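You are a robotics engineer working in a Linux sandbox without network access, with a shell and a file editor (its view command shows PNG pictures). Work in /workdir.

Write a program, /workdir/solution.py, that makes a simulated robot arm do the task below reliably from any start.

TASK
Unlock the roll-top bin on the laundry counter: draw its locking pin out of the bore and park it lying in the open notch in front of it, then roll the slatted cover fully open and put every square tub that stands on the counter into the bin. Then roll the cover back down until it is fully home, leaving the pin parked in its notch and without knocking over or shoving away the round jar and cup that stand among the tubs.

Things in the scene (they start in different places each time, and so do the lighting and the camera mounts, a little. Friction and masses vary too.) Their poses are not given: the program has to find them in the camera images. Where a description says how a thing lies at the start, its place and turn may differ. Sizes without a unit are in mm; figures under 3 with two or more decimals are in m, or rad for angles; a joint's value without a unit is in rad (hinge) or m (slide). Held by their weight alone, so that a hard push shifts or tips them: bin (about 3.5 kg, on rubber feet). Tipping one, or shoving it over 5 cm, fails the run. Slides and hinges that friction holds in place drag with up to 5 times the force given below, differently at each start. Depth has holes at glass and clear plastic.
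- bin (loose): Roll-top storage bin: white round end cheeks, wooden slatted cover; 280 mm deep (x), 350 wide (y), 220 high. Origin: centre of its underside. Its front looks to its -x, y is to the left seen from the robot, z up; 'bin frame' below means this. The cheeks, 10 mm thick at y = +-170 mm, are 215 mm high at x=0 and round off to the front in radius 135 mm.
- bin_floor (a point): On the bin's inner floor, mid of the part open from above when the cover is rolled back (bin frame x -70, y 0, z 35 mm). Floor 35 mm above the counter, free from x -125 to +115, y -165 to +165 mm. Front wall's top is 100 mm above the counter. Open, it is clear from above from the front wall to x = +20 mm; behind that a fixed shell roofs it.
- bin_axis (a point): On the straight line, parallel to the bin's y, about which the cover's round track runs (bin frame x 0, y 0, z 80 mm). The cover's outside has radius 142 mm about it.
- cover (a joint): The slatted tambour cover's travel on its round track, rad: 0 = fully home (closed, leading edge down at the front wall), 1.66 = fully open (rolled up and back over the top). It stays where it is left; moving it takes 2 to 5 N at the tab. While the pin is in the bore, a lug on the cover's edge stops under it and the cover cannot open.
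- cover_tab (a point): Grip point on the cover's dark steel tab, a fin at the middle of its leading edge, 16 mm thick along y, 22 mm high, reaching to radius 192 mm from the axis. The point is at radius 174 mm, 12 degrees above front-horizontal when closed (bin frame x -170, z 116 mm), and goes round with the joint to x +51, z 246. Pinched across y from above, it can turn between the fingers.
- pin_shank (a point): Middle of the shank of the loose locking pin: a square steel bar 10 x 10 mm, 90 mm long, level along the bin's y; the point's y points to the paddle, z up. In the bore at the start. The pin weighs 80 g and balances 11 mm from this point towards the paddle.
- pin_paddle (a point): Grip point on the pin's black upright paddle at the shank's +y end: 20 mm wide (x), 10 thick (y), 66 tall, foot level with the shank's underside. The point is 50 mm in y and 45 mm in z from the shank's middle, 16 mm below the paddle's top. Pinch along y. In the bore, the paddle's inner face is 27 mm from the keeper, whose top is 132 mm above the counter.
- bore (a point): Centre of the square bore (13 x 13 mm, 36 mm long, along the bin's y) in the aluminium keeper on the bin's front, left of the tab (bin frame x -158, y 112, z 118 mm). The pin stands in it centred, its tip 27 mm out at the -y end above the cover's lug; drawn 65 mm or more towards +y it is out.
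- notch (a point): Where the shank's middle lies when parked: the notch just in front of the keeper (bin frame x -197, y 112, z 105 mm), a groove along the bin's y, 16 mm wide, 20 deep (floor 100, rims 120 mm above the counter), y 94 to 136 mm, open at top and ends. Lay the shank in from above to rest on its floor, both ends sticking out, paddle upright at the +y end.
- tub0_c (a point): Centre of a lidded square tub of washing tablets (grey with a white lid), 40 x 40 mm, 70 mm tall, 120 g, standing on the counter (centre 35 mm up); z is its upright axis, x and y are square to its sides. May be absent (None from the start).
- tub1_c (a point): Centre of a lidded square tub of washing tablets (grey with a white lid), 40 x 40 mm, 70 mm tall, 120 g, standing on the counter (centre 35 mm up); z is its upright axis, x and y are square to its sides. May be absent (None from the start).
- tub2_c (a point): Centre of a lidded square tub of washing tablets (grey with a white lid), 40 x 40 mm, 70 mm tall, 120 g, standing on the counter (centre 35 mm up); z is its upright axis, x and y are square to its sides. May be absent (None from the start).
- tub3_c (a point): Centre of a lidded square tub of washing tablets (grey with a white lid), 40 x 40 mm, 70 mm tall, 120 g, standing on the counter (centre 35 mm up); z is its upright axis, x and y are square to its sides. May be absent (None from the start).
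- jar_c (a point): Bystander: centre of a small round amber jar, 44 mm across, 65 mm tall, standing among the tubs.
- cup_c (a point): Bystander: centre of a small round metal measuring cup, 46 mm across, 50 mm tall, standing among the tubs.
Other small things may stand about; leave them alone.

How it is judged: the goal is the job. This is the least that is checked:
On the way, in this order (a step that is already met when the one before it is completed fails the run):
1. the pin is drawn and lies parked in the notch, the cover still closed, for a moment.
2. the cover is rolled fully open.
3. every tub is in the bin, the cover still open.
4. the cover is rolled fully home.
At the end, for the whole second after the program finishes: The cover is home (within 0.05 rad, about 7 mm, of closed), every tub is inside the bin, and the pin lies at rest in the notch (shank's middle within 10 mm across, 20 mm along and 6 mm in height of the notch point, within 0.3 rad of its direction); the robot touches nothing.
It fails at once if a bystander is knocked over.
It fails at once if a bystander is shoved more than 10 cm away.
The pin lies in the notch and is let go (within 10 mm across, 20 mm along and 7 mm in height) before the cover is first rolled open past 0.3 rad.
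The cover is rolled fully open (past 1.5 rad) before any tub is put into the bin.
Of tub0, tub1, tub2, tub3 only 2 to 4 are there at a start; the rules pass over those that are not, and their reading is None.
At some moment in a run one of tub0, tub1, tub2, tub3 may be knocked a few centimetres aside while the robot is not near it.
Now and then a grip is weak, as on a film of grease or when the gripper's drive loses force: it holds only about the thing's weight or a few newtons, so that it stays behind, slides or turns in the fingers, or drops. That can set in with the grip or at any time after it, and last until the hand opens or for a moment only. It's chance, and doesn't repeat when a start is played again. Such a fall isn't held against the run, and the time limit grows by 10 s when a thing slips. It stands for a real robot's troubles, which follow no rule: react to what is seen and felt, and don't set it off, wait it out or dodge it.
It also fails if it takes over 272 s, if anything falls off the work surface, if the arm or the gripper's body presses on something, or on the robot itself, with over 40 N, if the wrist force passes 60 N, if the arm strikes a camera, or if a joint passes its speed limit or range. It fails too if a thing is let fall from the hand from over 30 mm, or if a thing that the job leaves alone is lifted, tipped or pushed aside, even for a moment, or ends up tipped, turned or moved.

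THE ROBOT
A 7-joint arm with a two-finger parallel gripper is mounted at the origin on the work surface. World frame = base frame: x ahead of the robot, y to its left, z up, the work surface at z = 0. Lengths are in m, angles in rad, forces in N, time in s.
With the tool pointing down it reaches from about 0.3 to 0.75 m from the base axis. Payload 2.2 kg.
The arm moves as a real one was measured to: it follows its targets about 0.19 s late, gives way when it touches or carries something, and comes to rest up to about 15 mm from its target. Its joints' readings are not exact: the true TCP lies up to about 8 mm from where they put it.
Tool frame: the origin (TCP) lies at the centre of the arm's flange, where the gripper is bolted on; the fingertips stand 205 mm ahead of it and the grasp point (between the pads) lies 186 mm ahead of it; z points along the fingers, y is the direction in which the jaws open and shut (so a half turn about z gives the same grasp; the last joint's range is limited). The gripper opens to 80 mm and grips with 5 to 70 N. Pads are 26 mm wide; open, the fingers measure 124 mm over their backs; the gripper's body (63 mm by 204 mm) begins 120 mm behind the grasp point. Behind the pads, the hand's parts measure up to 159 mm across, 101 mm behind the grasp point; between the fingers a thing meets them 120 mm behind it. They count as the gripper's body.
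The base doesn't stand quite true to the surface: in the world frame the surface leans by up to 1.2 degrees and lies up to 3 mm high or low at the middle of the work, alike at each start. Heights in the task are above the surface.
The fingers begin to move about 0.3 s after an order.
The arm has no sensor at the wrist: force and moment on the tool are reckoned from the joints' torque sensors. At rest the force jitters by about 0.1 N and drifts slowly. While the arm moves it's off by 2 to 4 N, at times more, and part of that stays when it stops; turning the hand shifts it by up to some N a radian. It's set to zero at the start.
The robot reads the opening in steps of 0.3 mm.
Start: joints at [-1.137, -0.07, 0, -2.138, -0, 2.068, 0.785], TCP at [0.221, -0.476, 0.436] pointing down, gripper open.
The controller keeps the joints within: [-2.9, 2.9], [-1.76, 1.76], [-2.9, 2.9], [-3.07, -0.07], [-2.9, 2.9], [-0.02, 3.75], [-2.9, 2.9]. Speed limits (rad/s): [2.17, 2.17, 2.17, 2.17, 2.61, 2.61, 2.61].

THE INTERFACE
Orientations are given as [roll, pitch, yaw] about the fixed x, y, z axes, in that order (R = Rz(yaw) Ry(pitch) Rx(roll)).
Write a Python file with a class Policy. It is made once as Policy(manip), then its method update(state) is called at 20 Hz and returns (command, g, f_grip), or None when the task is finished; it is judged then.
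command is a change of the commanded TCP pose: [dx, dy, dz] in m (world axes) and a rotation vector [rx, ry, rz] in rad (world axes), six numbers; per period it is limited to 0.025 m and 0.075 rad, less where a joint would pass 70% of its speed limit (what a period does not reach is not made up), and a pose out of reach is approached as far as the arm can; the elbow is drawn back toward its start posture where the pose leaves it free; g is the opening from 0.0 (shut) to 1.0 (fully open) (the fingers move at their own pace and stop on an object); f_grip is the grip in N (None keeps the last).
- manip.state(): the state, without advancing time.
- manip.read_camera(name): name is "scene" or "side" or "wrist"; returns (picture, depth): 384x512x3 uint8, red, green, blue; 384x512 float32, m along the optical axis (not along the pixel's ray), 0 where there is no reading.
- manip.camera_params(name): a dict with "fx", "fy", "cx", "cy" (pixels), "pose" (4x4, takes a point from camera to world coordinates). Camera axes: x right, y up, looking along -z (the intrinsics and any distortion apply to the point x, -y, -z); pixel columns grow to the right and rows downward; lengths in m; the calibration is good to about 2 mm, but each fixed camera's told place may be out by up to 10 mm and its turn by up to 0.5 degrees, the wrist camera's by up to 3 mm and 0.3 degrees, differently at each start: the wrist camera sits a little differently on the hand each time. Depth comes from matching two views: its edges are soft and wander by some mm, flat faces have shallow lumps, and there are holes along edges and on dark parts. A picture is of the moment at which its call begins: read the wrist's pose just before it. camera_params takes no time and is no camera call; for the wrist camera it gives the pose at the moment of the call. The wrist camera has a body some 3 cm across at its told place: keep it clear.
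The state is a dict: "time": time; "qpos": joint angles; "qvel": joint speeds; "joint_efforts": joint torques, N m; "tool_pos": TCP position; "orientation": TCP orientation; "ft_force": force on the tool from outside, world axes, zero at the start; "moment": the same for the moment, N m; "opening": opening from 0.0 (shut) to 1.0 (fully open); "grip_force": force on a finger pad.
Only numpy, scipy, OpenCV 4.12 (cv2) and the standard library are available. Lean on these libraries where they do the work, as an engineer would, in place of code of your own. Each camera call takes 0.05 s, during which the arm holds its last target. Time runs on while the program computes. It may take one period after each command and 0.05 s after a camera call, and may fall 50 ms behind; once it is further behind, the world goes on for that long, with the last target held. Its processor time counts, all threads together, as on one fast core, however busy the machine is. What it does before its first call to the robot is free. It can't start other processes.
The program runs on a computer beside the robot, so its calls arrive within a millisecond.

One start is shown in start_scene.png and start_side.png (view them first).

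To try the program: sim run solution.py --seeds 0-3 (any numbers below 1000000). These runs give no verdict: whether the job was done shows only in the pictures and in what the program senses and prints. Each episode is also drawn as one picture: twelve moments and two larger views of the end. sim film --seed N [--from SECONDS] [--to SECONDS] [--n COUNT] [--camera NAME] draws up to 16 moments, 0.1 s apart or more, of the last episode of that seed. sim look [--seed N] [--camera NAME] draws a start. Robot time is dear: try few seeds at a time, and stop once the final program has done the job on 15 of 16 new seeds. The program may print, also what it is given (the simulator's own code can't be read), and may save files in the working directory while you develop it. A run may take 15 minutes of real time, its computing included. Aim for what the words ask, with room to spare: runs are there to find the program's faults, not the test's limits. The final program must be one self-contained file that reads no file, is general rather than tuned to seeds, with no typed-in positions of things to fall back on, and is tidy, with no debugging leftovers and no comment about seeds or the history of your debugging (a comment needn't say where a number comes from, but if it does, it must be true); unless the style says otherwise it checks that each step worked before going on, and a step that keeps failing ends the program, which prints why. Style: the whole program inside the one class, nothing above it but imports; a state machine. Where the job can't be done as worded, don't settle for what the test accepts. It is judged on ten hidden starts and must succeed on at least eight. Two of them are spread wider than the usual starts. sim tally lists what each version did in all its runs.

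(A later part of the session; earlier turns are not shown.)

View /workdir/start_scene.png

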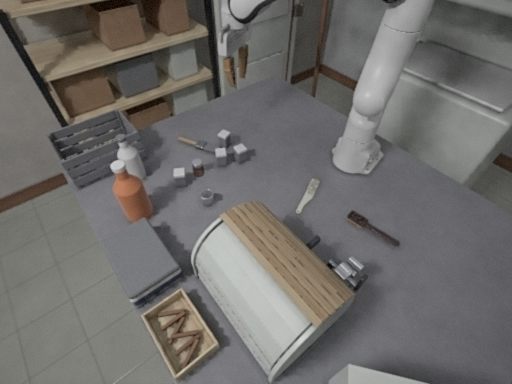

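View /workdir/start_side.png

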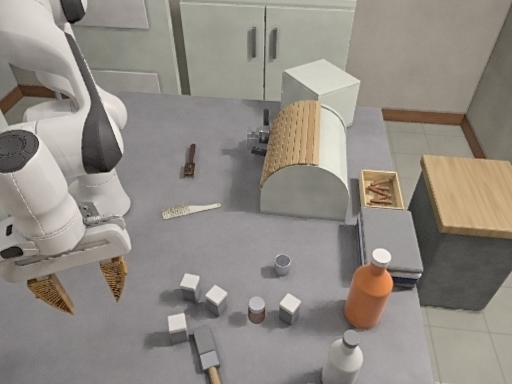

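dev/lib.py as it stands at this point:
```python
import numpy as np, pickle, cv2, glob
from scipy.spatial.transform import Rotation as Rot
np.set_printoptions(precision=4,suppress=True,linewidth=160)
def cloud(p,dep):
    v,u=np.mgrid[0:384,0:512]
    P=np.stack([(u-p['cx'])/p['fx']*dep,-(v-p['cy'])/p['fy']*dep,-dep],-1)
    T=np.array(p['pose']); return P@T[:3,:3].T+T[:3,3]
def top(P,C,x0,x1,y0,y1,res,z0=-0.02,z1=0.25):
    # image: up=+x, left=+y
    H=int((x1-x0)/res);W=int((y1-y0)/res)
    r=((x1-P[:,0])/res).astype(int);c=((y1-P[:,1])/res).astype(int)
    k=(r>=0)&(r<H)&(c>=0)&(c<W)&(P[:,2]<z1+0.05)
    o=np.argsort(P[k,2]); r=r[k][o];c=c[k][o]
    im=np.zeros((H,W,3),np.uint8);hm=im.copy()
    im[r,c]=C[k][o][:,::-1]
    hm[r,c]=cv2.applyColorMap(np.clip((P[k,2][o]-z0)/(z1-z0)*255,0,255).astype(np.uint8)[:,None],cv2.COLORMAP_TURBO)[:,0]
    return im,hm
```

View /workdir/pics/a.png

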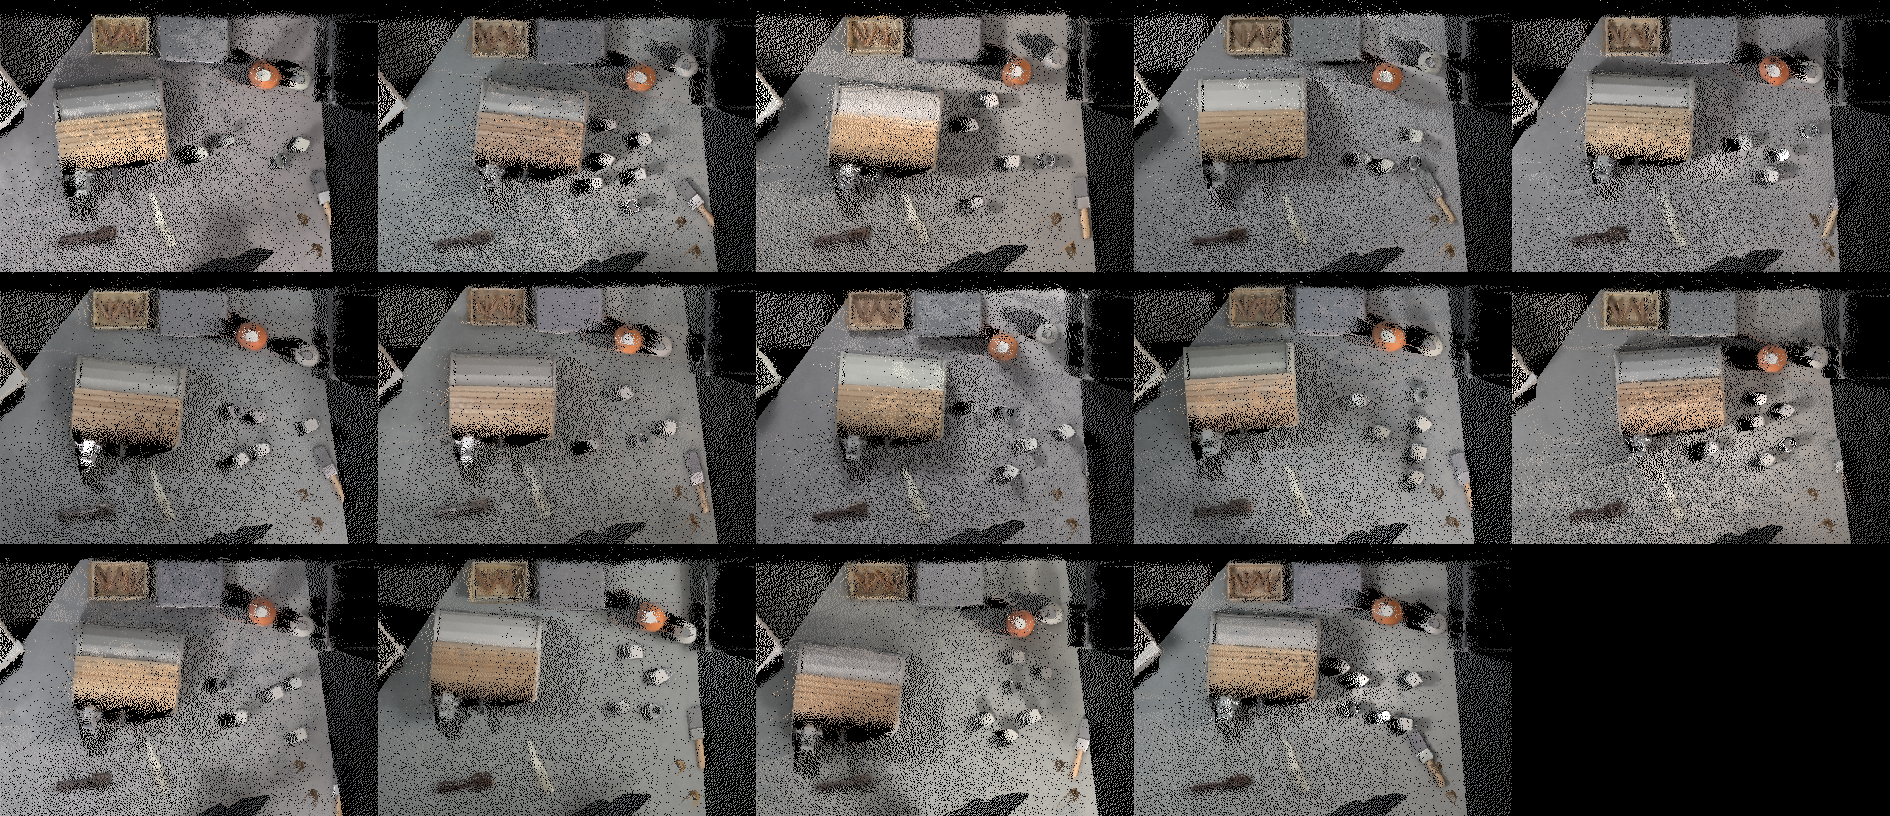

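```bash
cd /workdir; cat > dev/probe1.py <<'E'
import numpy as np, pickle, time, cv2
from scipy.spatial.transform import Rotation as Rot
from scipy.optimize import least_squares
class Policy:
    def __init__(s,m):
        s.m=m; s.gen=s.main(); s.g=1.; s.log=[]; s.shots=[]
    def update(s,st):
        s.st=st; s.p=np.array(st['tool_pos']); s.R=Rot.from_euler('xyz',st['orientation'])
        c=next(s.gen,None)
        if c is None:
            pickle.dump((s.log,s.shots,s.bin),open('/workdir/data/p1_%d.pkl'%(time.time()*10),'wb')); return None
        s.log.append((st,s.cp.copy(),s.cR.as_rotvec()))
        return c,s.g,20
    def cloud(s,n):
        st=s.m.state();p=s.m.camera_params(n); im,dep=s.m.read_camera(n); s.shots.append((n,st,p,im,dep))
        v,u=np.mgrid[0:384,0:512]
        P=np.stack([(u-p['cx'])/p['fx']*dep,-(v-p['cy'])/p['fy']*dep,-dep],-1)
        T=np.array(p['pose']); return (P@T[:3,:3].T+T[:3,3])[dep>0]
    def move(s,gp,yaw,tilt=0,T=None,hold=1.0):
        R=Rot.from_euler('z',yaw)*Rot.from_euler('y',tilt)*Rot.from_euler('x',np.pi)
        p=np.array(gp)-R.apply([0,0,.186])
        p0=s.cp.copy(); y0,t0=s.yaw,s.tilt
        T=T or max(0.6,np.linalg.norm(p-p0)/0.15,abs(yaw-y0)/0.7)
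        n=int(T*20)
        for i in range(1,n+1+int(hold*20)):
            a=min(1,i/n); a=a*a*(3-2*a)
            q=p0+(p-p0)*a; Q=Rot.from_euler('z',y0+(yaw-y0)*a)*Rot.from_euler('y',t0+(tilt-t0)*a)*Rot.from_euler('x',np.pi)
            c=np.r_[q-s.cp,(Q*s.cR.inv()).as_rotvec()]; s.cp=q; s.cR=Q
            yield c
        s.yaw,s.tilt=yaw,tilt
        print('err',np.round((s.p-s.cp)*1e3,1),np.round((s.R*s.cR.inv()).as_rotvec()*1e3,1),np.round(s.st['ft_force'],1),np.round(s.st['qpos'],2))
    def main(s):
        s.cp=s.p.copy(); s.cR=s.R; s.yaw=s.st['orientation'][2]; s.tilt=0
        P=np.vstack([s.cloud('scene'),s.cloud('side')])
        P=P[(P[:,2]>.16)&(P[:,2]<.24)&(P[:,0]>.3)&(P[:,0]<.85)&(P[:,1]>-.2)&(P[:,1]<.45)]
        g=np.zeros((200,200),np.uint8); ij=((P[:,:2]-[0,-.5])/.006).astype(int); g[ij[:,0],ij[:,1]]=1
        g=cv2.morphologyEx(cv2.morphologyEx(g,cv2.MORPH_CLOSE,np.ones((3,3))),cv2.MORPH_OPEN,np.ones((5,5)))
        n,l,stt,_=cv2.connectedComponentsWithStats(g); P=P[l[ij[:,0],ij[:,1]]==1+np.argmax(stt[1:,4])]
        c=P[:,:2].mean(0)
        def res(x):
            Q=(P-[x[0],x[1],0])@Rot.from_euler('z',x[2]).as_matrix()
            return np.maximum(np.hypot(Q[:,0],Q[:,2]-.08-x[3])-.141,abs(Q[:,1])-.175)
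        x=least_squares(res,[*c,0,0],loss='soft_l1',f_scale=.003).x; print(x); s.bin=x
        B=lambda *v: Rot.from_euler('z',x[2]).apply(v)+[x[0],x[1],0]
        yield from s.move([.4,-.28,.25],0); s.cloud('wrist')
        yield from s.move([.45,-.28,.25],np.pi-.6); s.cloud('wrist')
        yield from s.move([.45,-.28,.15],np.pi-.6); s.cloud('wrist')
        yield from s.move([.45,-.28,.3],np.pi-.6,hold=0)
        Y=x[2]+np.pi
        yield from s.move(B(-.17,0,.32),Y); s.cloud('wrist')
        yield from s.move(B(-.17,.13,.3),Y); s.cloud('wrist')
        yield from s.move(B(-.165,.16,.22),Y); s.cloud('wrist')
        yield from s.move(B(-.165,.16,.215),Y); s.cloud('wrist')
        yield from s.move(B(-.165,.163,.215),Y); s.cloud('wrist')
        yield from s.move(B(-.168,.163,.215),Y); s.cloud('wrist')
        yield from s.move(B(-.24,.13,.22),Y,.5); s.cloud('wrist')
        yield from s.move(B(-.18,.0,.19),Y); s.cloud('wrist')
        s.g=0
        yield from s.move(B(-.18,.0,.19),Y,hold=1.5); s.cloud('wrist')
        print(s.st)
E
sim run dev/probe1.py --seeds 1
```

```text
seed 1: ran (30.7 s)
  peaks (forces smoothed over 0.04 s; joint_speed as a share of its limit): {'wrist_N': 1.51, 'joint_speed': 0.39}
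  printed:
    [ 0.5755154   0.18245066  0.10979601 -0.01266247]
    err [ 1.8 -0.7 -2.3] [  1.1  17.6 -12.1] [ 1.1  5.3 -1. ] [-0.75 -0.17  0.13 -2.25  0.01  2.07  0.17]
    err [-3.8  3.5 -2.7] [ 12.6  -4.8 -19.5] [-4.3  5.9  0.4] [-0.55 -0.07 -0.   -2.14  0.01  2.07 -2.3 ]
    err [ 0.8  0.1 -4.1] [ 19.8  11.9 -20.2] [-6.1  5.5  0.5] [-0.55  0.08 -0.   -2.24  0.01  2.3  -2.3 ]
    err [  0.6   0.9 -18.6] [  7.8 -13.8 -16.2] [-5.5  5.1 -0.2] [-0.55 -0.08 -0.   -2.07  0.01  2.   -2.3 ]
    err [-3.4 -2.3 -4. ] [13.8  3.3  9. ] [-4.3  3.5 -0.6] [ 0.15 -0.4   0.2  -2.29  0.1   1.9  -2.17]
    err [-3.7 -4.2 -2.5] [ 7.3 18.3  8.9] [-6.3  2.  -1. ] [ 0.41 -0.23  0.21 -2.18  0.07  1.94 -1.89]
    err [ 0.9 -1.3 -3.6] [ 3.5 27.4  8.3] [-5.7  3.   0.6] [ 0.53 -0.08  0.15 -2.23  0.04  2.14 -1.82]
    err [ 0.8 -1.3  1.2] [ 4.7 24.6  8. ] [-5.5  1.8  1. ] [ 0.59 -0.08  0.09 -2.23  0.03  2.14 -1.81]
    err [-0.3 -2.2  1.1] [ 5.  23.8  8. ] [-5.5  0.9  0. ] [ 0.63 -0.08  0.06 -2.23  0.03  2.14 -1.8 ]
    err [ 1.4 -0.8  0.6] [ 4.2 24.8  8.1] [-5.3  1.7  0.6] [ 0.65 -0.08  0.04 -2.24  0.03  2.14 -1.8 ]
    err [ 1.3  2.  -0.6] [-10.9  27.8   3.6] [-6.6  3.  -1.5] [ 0.63 -0.58  0.23 -2.84 -0.37  2.59 -1.33]
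    err [-4.3 -1.3 -2.6] [ -4.2 -13.5  -9.9] [-4.9  1.4 -0.5] [ 0.58 -0.3  -0.18 -2.56 -0.08  2.27 -2.  ]
    err [-4.3 -1.3 -2.7] [ -6.3 -12.8  -9.9] [-4.5  1.8 -1. ] [ 0.48 -0.3  -0.09 -2.56 -0.05  2.27 -2.03]
    {'time': 29.35, 'qpos': array([ 0.48384109, -0.299473  , -0.09194894, -2.55601897, -0.04937342,
            2.26642444, -2.02915268]), 'qvel': array([-0.02703769,  0.00199131,  0.02881161,  0.00269817,  0.01103959,
           -0.00121417, -0.00724758]), 'joint_efforts': array([ -1.87525602, -18.88519988,   0.05811504,  24.278511  ,
             1.18929443,   2.24979419,  -0.48801959]), 'tool_pos': array([0.39225395, 0.16141777, 0.37329984]), 'orientation': array([-3.13396537,  0.01202941, -3.0416684 ]), 'ft_force': array([-4.52431997,  1.84336961, -0.98721111]), 'moment': array([-0.03708067, -0.04487563, -0.10083304]), 'grip_force': 0.0, 'opening': 0.006484472049689441}
seed 1 drawn, picture: /workdir/pics/film_15_1.png
1 run
```

```bash
cd /workdir/dev; cat > a2.py <<'E'
from lib import *
log,shots,b=pickle.load(open(sorted(glob.glob('../data/p1*'))[-1],'rb'))
ims=[]
for n,st,p,im,dep in shots[2:]:
    P=cloud(p,dep)
    c=cv2.applyColorMap(np.clip((P[...,2]+.02)/.27*255,0,255).astype(np.uint8),cv2.COLORMAP_TURBO);c[dep==0]=0
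    ims.append(np.vstack([im[...,::-1],c]))
print(len(ims))
cv2.imwrite('../pics/a.png',np.hstack(ims[:4]))
cv2.imwrite('../pics/b.png',np.hstack([ims[i] for i in (4,5,9,11)]))
for st,cp,cr in log[250:400:2]:
    print(round(st['time'],2),np.round((st['tool_pos'])*1e3,1),np.round(cp*1e3,1),np.round(st['ft_force'],1))
print([(round(st['time'],2),round(st['opening'],2)) for st,_,_ in log[-42:]])
E
python3 a2.py
```

View /workdir/pics/a.png

View /workdir/pics/b.png

```text
12
12.75 [413.9 109.5 498.2] [408.7 141.6 505. ] [-6.9  2.7  0.2]
12.85 [410.4 123.  498.7] [407.8 151.  505.4] [-4.2  3.6 -0.2]
12.95 [407.4 134.7 500. ] [407.1 158.  505.7] [-5.   2.5 -0. ]
13.05 [405.  144.3 501.3] [406.7 162.3 505.9] [-5.2  2.9  0.7]
13.15 [403.5 152.1 502.1] [406.5 163.8 506. ] [-5.6  1.9  0.7]
13.25 [402.7 157.9 502.2] [406.5 163.8 506. ] [-4.3  3.9  0.9]
13.35 [402.5 161.3 502. ] [406.5 163.8 506. ] [-4.3  3.   0.9]
13.45 [402.8 162.1 501.8] [406.5 163.8 506. ] [-4.3  2.7  1.3]
13.55 [403.2 161.7 501.8] [406.5 163.8 506. ] [-3.9  3.   1. ]
13.65 [403.4 161.3 501.8] [406.5 163.8 506. ] [-4.   2.5  0.5]
13.75 [403.5 161.2 501.8] [406.5 163.8 506. ] [-4.2  3.1  0.2]
13.85 [403.4 161.3 501.9] [406.5 163.8 506. ] [-4.1  3.4 -0.5]
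13.95 [403.3 161.5 501.9] [406.5 163.8 506. ] [-4.6  3.3 -1. ]
14.05 [403.2 161.5 502. ] [406.5 163.8 506. ] [-4.4  3.3 -0.7]
14.15 [403.2 161.6 502. ] [406.5 163.8 506. ] [-4.4  3.3 -0.7]
14.3 [403.2 161.5 502. ] [406.  168.8 505.2] [-4.5  3.4 -0.7]
14.4 [403.1 161.8 501.9] [404.5 181.9 503.2] [-5.   2.9 -0.5]
14.5 [402.5 164.7 501.6] [402.5 200.7 500.3] [-5.3  2.5 -0.9]
14.6 [400.9 172.9 500.7] [400.  222.7 496.9] [-3.6  2.4 -0.5]
14.7 [398.3 187.6 499. ] [397.6 245.4 493.4] [-4.4  1.1  0.3]
14.8 [395.  208.1 496.4] [395.3 266.1 490.2] [-4.5  1.8  0.4]
14.9 [391.3 231.1 493.1] [393.5 282.4 487.6] [-5.7  3.4 -0.1]
15.0 [387.9 253.1 489.6] [392.4 291.8 486.2] [-4.4  1.  -0.2]
15.1 [385.6 271.4 486.4] [392.3 293.  486. ] [-6.3  0.9  1.6]
15.2 [385.  283.4 483.9] [392.3 293.  486. ] [-4.6  3.4 -1. ]
15.3 [385.8 288.8 482.5] [392.3 293.  486. ] [-5.4  3.5 -1.4]
15.4 [387.2 290.  482.1] [392.3 293.  486. ] [-4.8  2.8 -0.9]
15.5 [388.4 289.4 482.4] [392.3 293.  486. ] [-4.2  1.8 -0.6]
15.6 [388.9 288.8 482.8] [392.3 293.  486. ] [-5.2  1.7 -1. ]
15.7 [389.  288.5 483.1] [392.3 293.  486. ] [-5.5  1.7 -1. ]
15.8 [388.9 288.6 483.3] [392.3 293.  486. ] [-5.7  2.1 -1.2]
15.9 [388.7 288.8 483.5] [392.3 293.  486. ] [-6.1  2.3 -1.5]
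16.0 [388.6 288.9 483.5] [392.3 293.  486. ] [-6.3  2.1 -1.3]
16.1 [388.6 288.8 483.5] [392.3 293.6 484.4] [-6.3  2.  -1. ]
16.25 [388.6 288.8 483.4] [392.6 297.8 473.5] [-6.5  2.  -0.9]
16.35 [388.8 289.4 482.7] [392.9 304.5 455.9] [-6.4  0.9 -0.5]
16.45 [389.7 292.7 478.5] [393.3 312.  436.1] [-4.9  2.   1.1]
16.55 [390.8 298.5 466.9] [393.7 318.7 418.5] [-5.1  2.3  2. ]
16.65 [391.7 305.8 448.7] [393.9 322.8 407.6] [-5.5  2.8  0.8]
16.75 [392.4 313.  428.5] [394.  323.4 406. ] [-5.2  2.9 -0.4]
16.85 [393.  318.8 412.3] [394.  323.4 406. ] [-4.6  4.6 -0.8]
16.95 [393.7 322.1 403.8] [394.  323.4 406. ] [-5.9  3.  -0.9]
17.05 [394.3 322.6 402. ] [394.  323.4 406. ] [-5.6  2.1  0.5]
17.15 [394.6 322.3 402.1] [394.  323.4 406. ] [-5.8  2.6  0.9]
17.25 [394.9 322.1 402.2] [394.  323.4 406. ] [-5.8  2.9  0.8]
17.35 [395.  322.  402.3] [394.  323.4 406. ] [-5.7  2.8  0.6]
17.45 [394.9 322.  402.3] [394.  323.4 406. ] [-5.8  2.9  0.7]
17.55 [394.9 322.1 402.3] [394.  323.4 406. ] [-5.8  2.8  0.7]
17.65 [394.8 322.1 402.4] [394.  323.4 406. ] [-5.8  2.8  0.6]
17.75 [394.8 322.1 402.4] [394.  323.4 405.9] [-5.7  3.   0.6]
17.9 [394.8 322.1 402.4] [394.  323.4 405.2] [-5.7  3.1  0.7]
18.0 [394.8 322.1 402.5] [394.  323.4 404.1] [-5.8  3.1  0.8]
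18.1 [394.9 322.1 402.5] [394.  323.4 402.9] [-5.7  3.1  0.7]
18.2 [394.9 322.2 402.6] [394.  323.4 401.8] [-5.5  2.5  1.1]
18.3 [395.  322.2 402.7] [394.  323.4 401.1] [-5.4  2.3  1. ]
18.4 [395.  322.2 402.7] [394.  323.4 401. ] [-5.7  2.3  1.2]
18.5 [394.9 322.2 402.5] [394.  323.4 401. ] [-6.2  2.3  1.2]
18.6 [394.9 322.1 402.2] [394.  323.4 401. ] [-6.   2.3  0.9]
18.7 [394.8 322.1 402.2] [394.  323.4 401. ] [-5.7  2.3  1. ]
18.8 [394.8 322.1 402.1] [394.  323.4 401. ] [-5.6  2.   0.9]
18.9 [394.8 322.1 402.2] [394.  323.4 401. ] [-5.6  1.9  1.1]
19.0 [394.8 322.1 402.2] [394.  323.4 401. ] [-5.6  1.9  1. ]
19.1 [394.8 322.1 402.2] [394.  323.4 401. ] [-5.6  1.9  1. ]
19.2 [394.8 322.1 402.2] [394.  323.4 401. ] [-5.7  1.8  1.1]
19.3 [394.8 322.1 402.2] [394.  323.4 401. ] [-5.6  1.8  1. ]
19.4 [394.8 322.1 402.2] [394.  323.5 401. ] [-5.5  1.8  1. ]
19.55 [394.8 322.1 402.2] [393.9 323.9 401. ] [-5.5  1.8  0.9]
19.65 [394.8 322.1 402.2] [393.9 324.5 401. ] [-5.6  1.8  1. ]
19.75 [394.6 322.3 402.2] [393.8 325.3 401. ] [-5.9  1.4  0.8]
19.85 [394.4 322.7 402.3] [393.7 325.9 401. ] [-5.7  1.   0.5]
19.95 [394.  323.2 402.3] [393.7 326.3 401. ] [-5.5  1.1  0.6]
20.05 [393.6 323.7 402.2] [393.6 326.4 401. ] [-5.8  1.   0.1]
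20.15 [393.3 324.1 402.2] [393.6 326.4 401. ] [-5.7  1.3 -0.1]
20.25 [393.2 324.3 402.1] [393.6 326.4 401. ] [-5.8  1.2 -0. ]
20.35 [393.3 324.3 402.1] [393.6 326.4 401. ] [-5.8  1.2 -0.1]
[(27.2, 1.0), (27.3, 1.0), (27.35, 1.0), (27.4, 1.0), (27.45, 1.0), (27.5, 1.0), (27.55, 1.0), (27.6, 0.97), (27.65, 0.92), (27.7, 0.87), (27.75, 0.8), (27.8, 0.74), (27.85, 0.68), (27.9, 0.62), (27.95, 0.56), (28.0, 0.5), (28.05, 0.43), (28.1, 0.37), (28.15, 0.31), (28.2, 0.25), (28.25, 0.18), (28.3, 0.12), (28.35, 0.06), (28.4, 0.02), (28.45, 0.01), (28.5, 0.01), (28.55, 0.01), (28.6, 0.01), (28.65, 0.01), (28.7, 0.01), (28.75, 0.01), (28.8, 0.01), (28.85, 0.01), (28.9, 0.01), (28.95, 0.01), (29.0, 0.01), (29.05, 0.01), (29.1, 0.01), (29.15, 0.01), (29.2, 0.01), (29.25, 0.01), (29.3, 0.01)]
```

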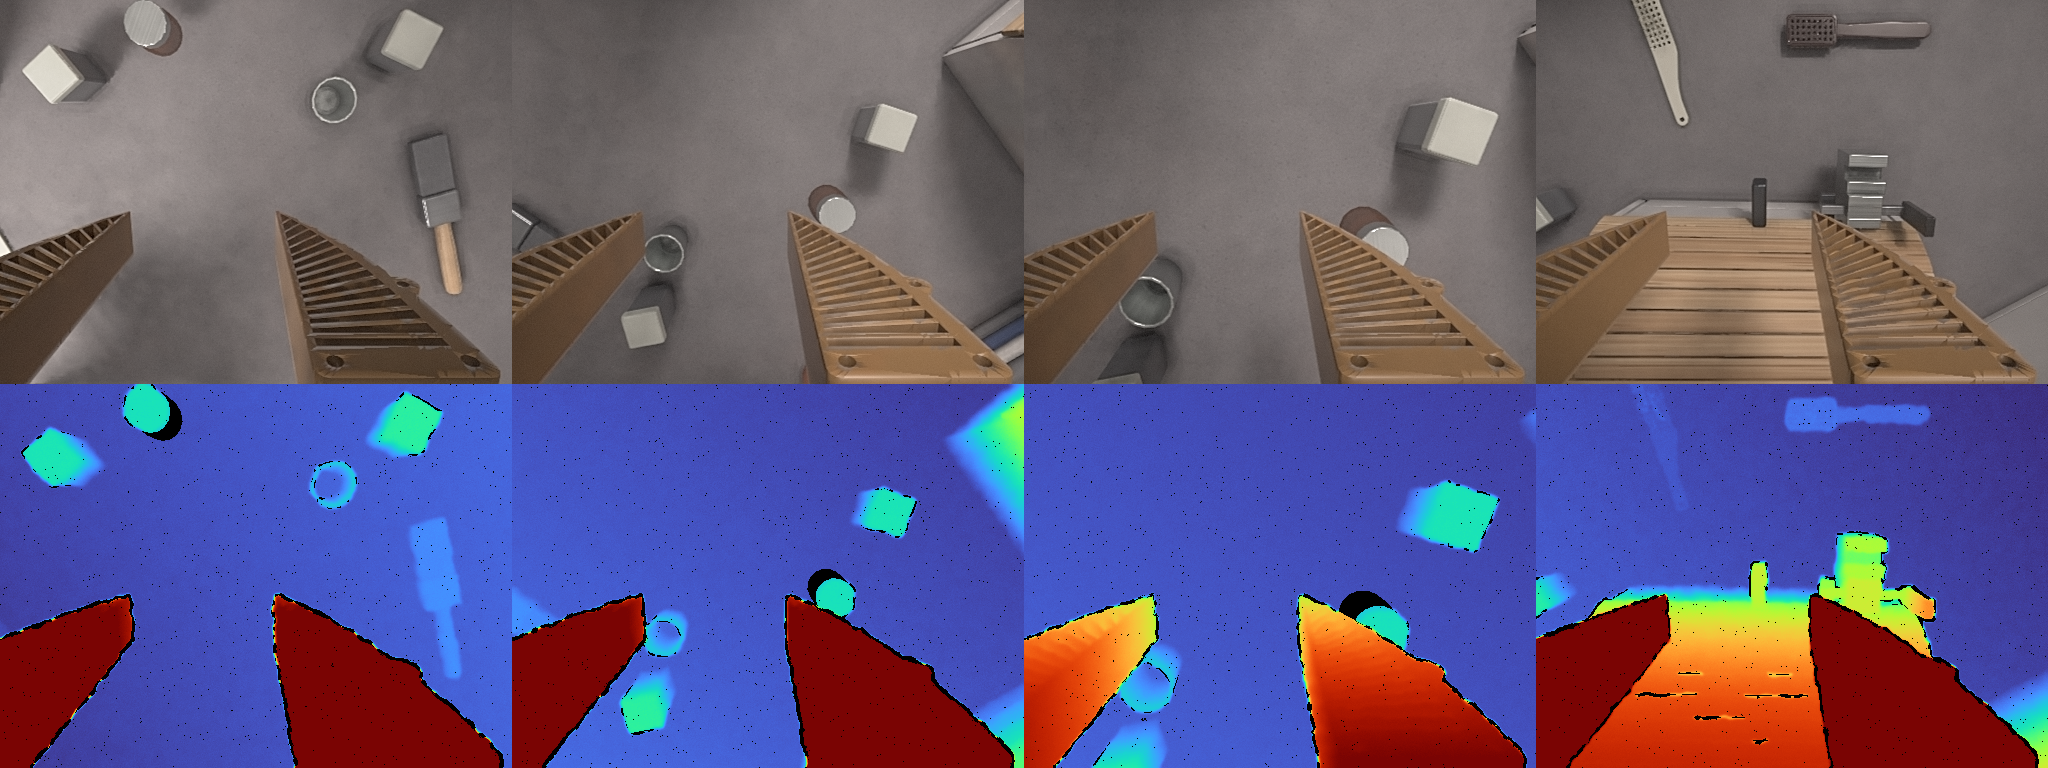

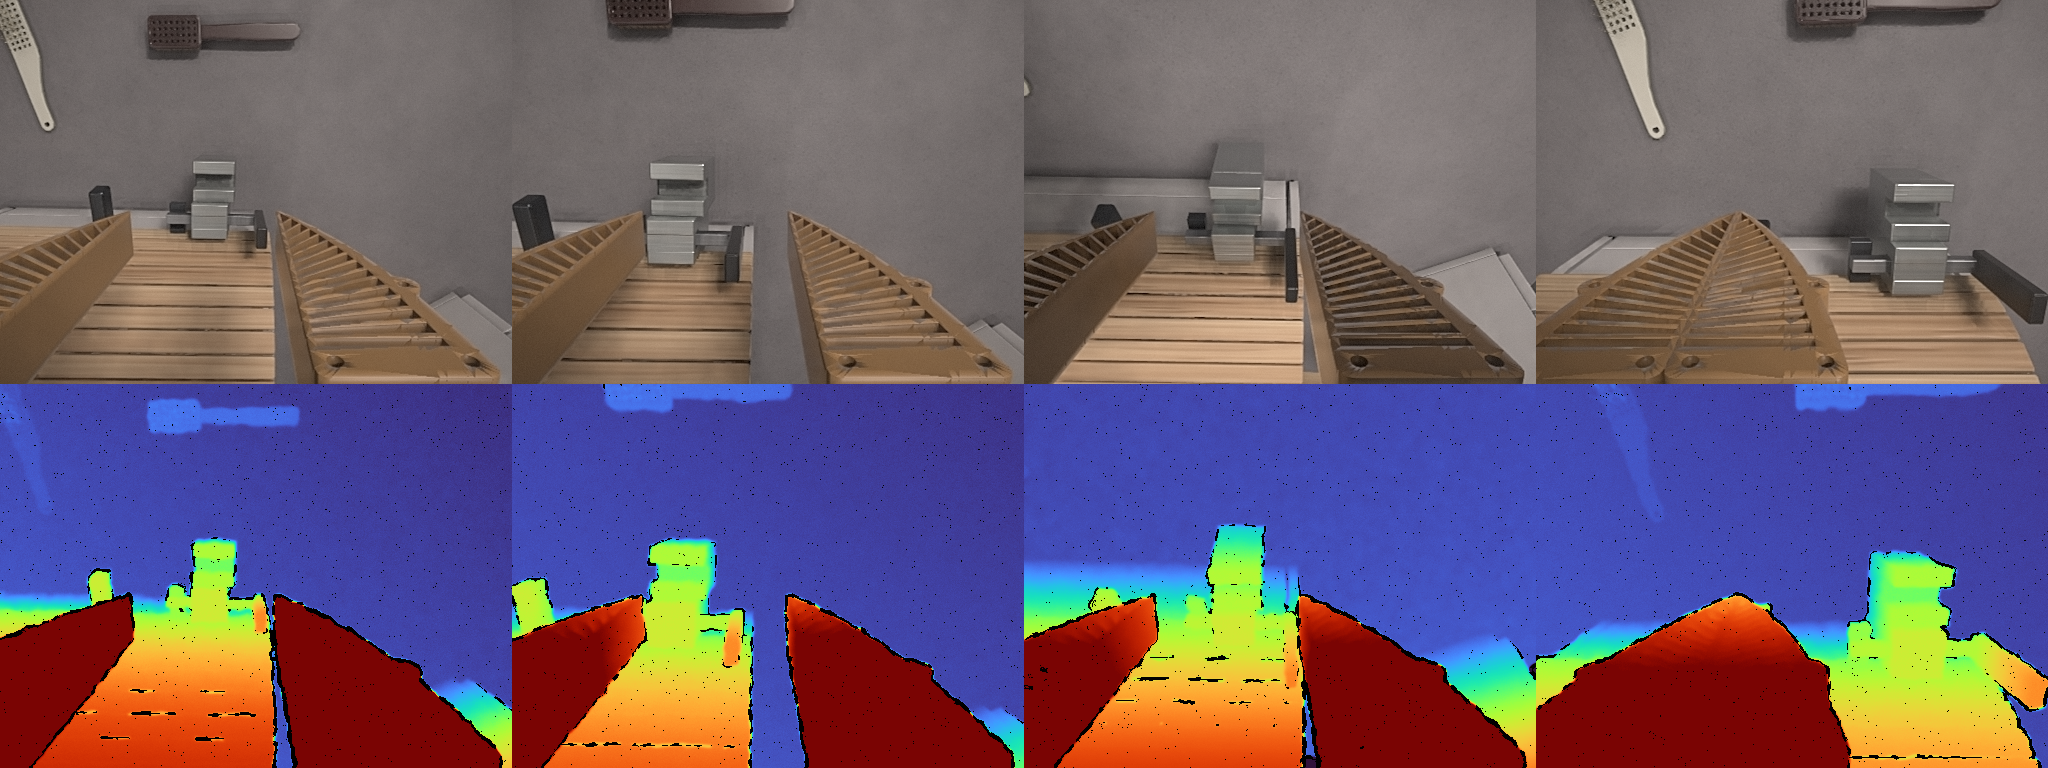

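```bash
cd /workdir/dev; cat >> lib.py <<'E'
def scat(A,B,C,a0,a1,b0,b1,s=4,order=None,step=10):
    # mm scatter, a to right, b up
    W=int((a1-a0)*s);H=int((b1-b0)*s); im=np.full((H,W,3),30,np.uint8)
    for a in range(int(np.ceil(a0/step)*step),int(a1),step):
        cv2.line(im,(int((a-a0)*s),0),(int((a-a0)*s),H),(70,70,70) if a%50 else (120,120,60))
        if a%(2*step)==0: cv2.putText(im,str(a),(int((a-a0)*s),H-4),0,.35,(0,255,255))
    for b in range(int(np.ceil(b0/step)*step),int(b1),step):
        cv2.line(im,(0,int((b1-b)*s)),(W,int((b1-b)*s)),(70,70,70) if b%50 else (120,120,60))
        if b%(2*step)==0: cv2.putText(im,str(b),(0,int((b1-b)*s)),0,.35,(0,255,255))
    if order is not None:
        o=np.argsort(order);A=A[o];B=B[o];C=C[o]
    c=((A-a0)*s).astype(int);r=((b1-B)*s).astype(int);k=(c>=0)&(c<W-1)&(r>=0)&(r<H-1)
    for dr in (0,1):
        for dc in (0,1): im[r[k]+dr,c[k]+dc]=C[k]
    return im
def turbo(z,z0,z1): return cv2.applyColorMap(np.clip((z-z0)/(z1-z0)*255,0,255).astype(np.uint8).reshape(-1,1),cv2.COLORMAP_TURBO)[:,0]
def toolT(st):
    T=np.eye(4);T[:3,:3]=Rot.from_euler('xyz',st['orientation']).as_matrix();T[:3,3]=st['tool_pos'];return T
def plane(P):
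    k=abs(P[:,2])<.03
    for t in (.01,.005,.003):
        c=np.linalg.lstsq(np.c_[P[k,:2],np.ones(k.sum())],P[k,2],rcond=None)[0]
        r=P[:,2]-P[:,:2]@c[:2]-c[2]; k=abs(r)<t
    return c,r[k].std(),P[k].mean(0)
E
cat > a3.py <<'E'
from lib import *
log,shots,b=pickle.load(open(sorted(glob.glob('../data/p1*'))[-1],'rb'))
ims=[]
for i,(n,st,p,im,dep) in enumerate(shots):
    P=cloud(p,dep)[dep>0]; C=im[dep>0][:,::-1]
    print(n,*plane(P[(P[:,0]>0.1)&(P[:,0]<.9)&(abs(P[:,1])<.6)]))
    if i in (6,7,11,12,13):
        Q=(P-[b[0],b[1],0])@Rot.from_euler('z',b[2]).as_matrix()*1e3
        k=(Q[:,2]<190)&(Q[:,2]>20)
        k2=(Q[:,1]>100)&(Q[:,1]<125)
        k3=(Q[:,1]>150)&(Q[:,1]<170)
        ims.append(np.vstack([scat(Q[k,0],Q[k,1],C[k],-230,-130,60,180,order=Q[k,2]),scat(Q[k2|k3,0],Q[k2|k3,2],turbo(Q[k2|k3,1],100,170),-230,-130,60,190)]))
cv2.imwrite('../pics/a.png',np.hstack(ims))
ims=[]
for i in (2,13):
    n,st,p,im,dep=shots[i];P=cloud(p,dep)[(dep>0)];C=im[dep>0][:,::-1];T=toolT(st);Q=(P-T[:3,3])@T[:3,:3]*1e3;k=Q[:,2]<215
    ims.append(np.vstack([scat(Q[k,1],-Q[k,2],C[k],-90,90,-220,-80),scat(Q[k,0],-Q[k,2],turbo(Q[k,1],-70,70),-90,90,-220,-80)]))
cv2.imwrite('../pics/b.png',np.hstack(ims))
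E
python3 a3.py
```

View /workdir/pics/a.png

View /workdir/pics/b.png

```text
scene [ 0.006  -0.0028 -0.0125] 0.001505373845763561 [ 0.47    0.1619 -0.0102]
side [-0.0005 -0.0082 -0.0062] 0.0015784216998829944 [ 0.4562 -0.2072 -0.0048]
wrist [ 0.0063 -0.0235 -0.0048] 0.0008632782114810454 [ 0.3906 -0.2957  0.0046]
wrist [ 0.0081 -0.0253 -0.0063] 0.0008631816727698579 [ 0.4594 -0.2534  0.0038]
wrist [ 0.009  -0.0244 -0.0069] 0.0007508302371482012 [ 0.4485 -0.2381  0.0029]
wrist [ 0.0193 -0.0159 -0.004 ] 0.0009714988963671141 [ 0.3443  0.2213 -0.0009]
wrist [ 0.0214 -0.0122 -0.0045] 0.0009591625007064732 [ 0.3195  0.3169 -0.0016]
wrist [ 0.0215 -0.0097 -0.0057] 0.0008311227626518334 [ 0.335   0.3567 -0.0019]
wrist [ 0.0217 -0.0096 -0.0057] 0.0008299920089857216 [ 0.3357  0.3569 -0.0019]
wrist [ 0.0216 -0.0095 -0.0057] 0.0008304965941942936 [ 0.3355  0.3578 -0.0019]
wrist [ 0.0216 -0.0094 -0.0057] 0.0008273951671245491 [ 0.3346  0.3582 -0.0019]
wrist [ 0.0172  0.0048 -0.0058] 0.0008728969935999047 [0.3501 0.3364 0.0018]
wrist [ 0.0193 -0.0128 -0.0048] 0.000835051801529523 [ 0.3423  0.1894 -0.0007]
wrist [ 0.0193 -0.0129 -0.0047] 0.0008346994387782264 [ 0.3446  0.1853 -0.0006]
```

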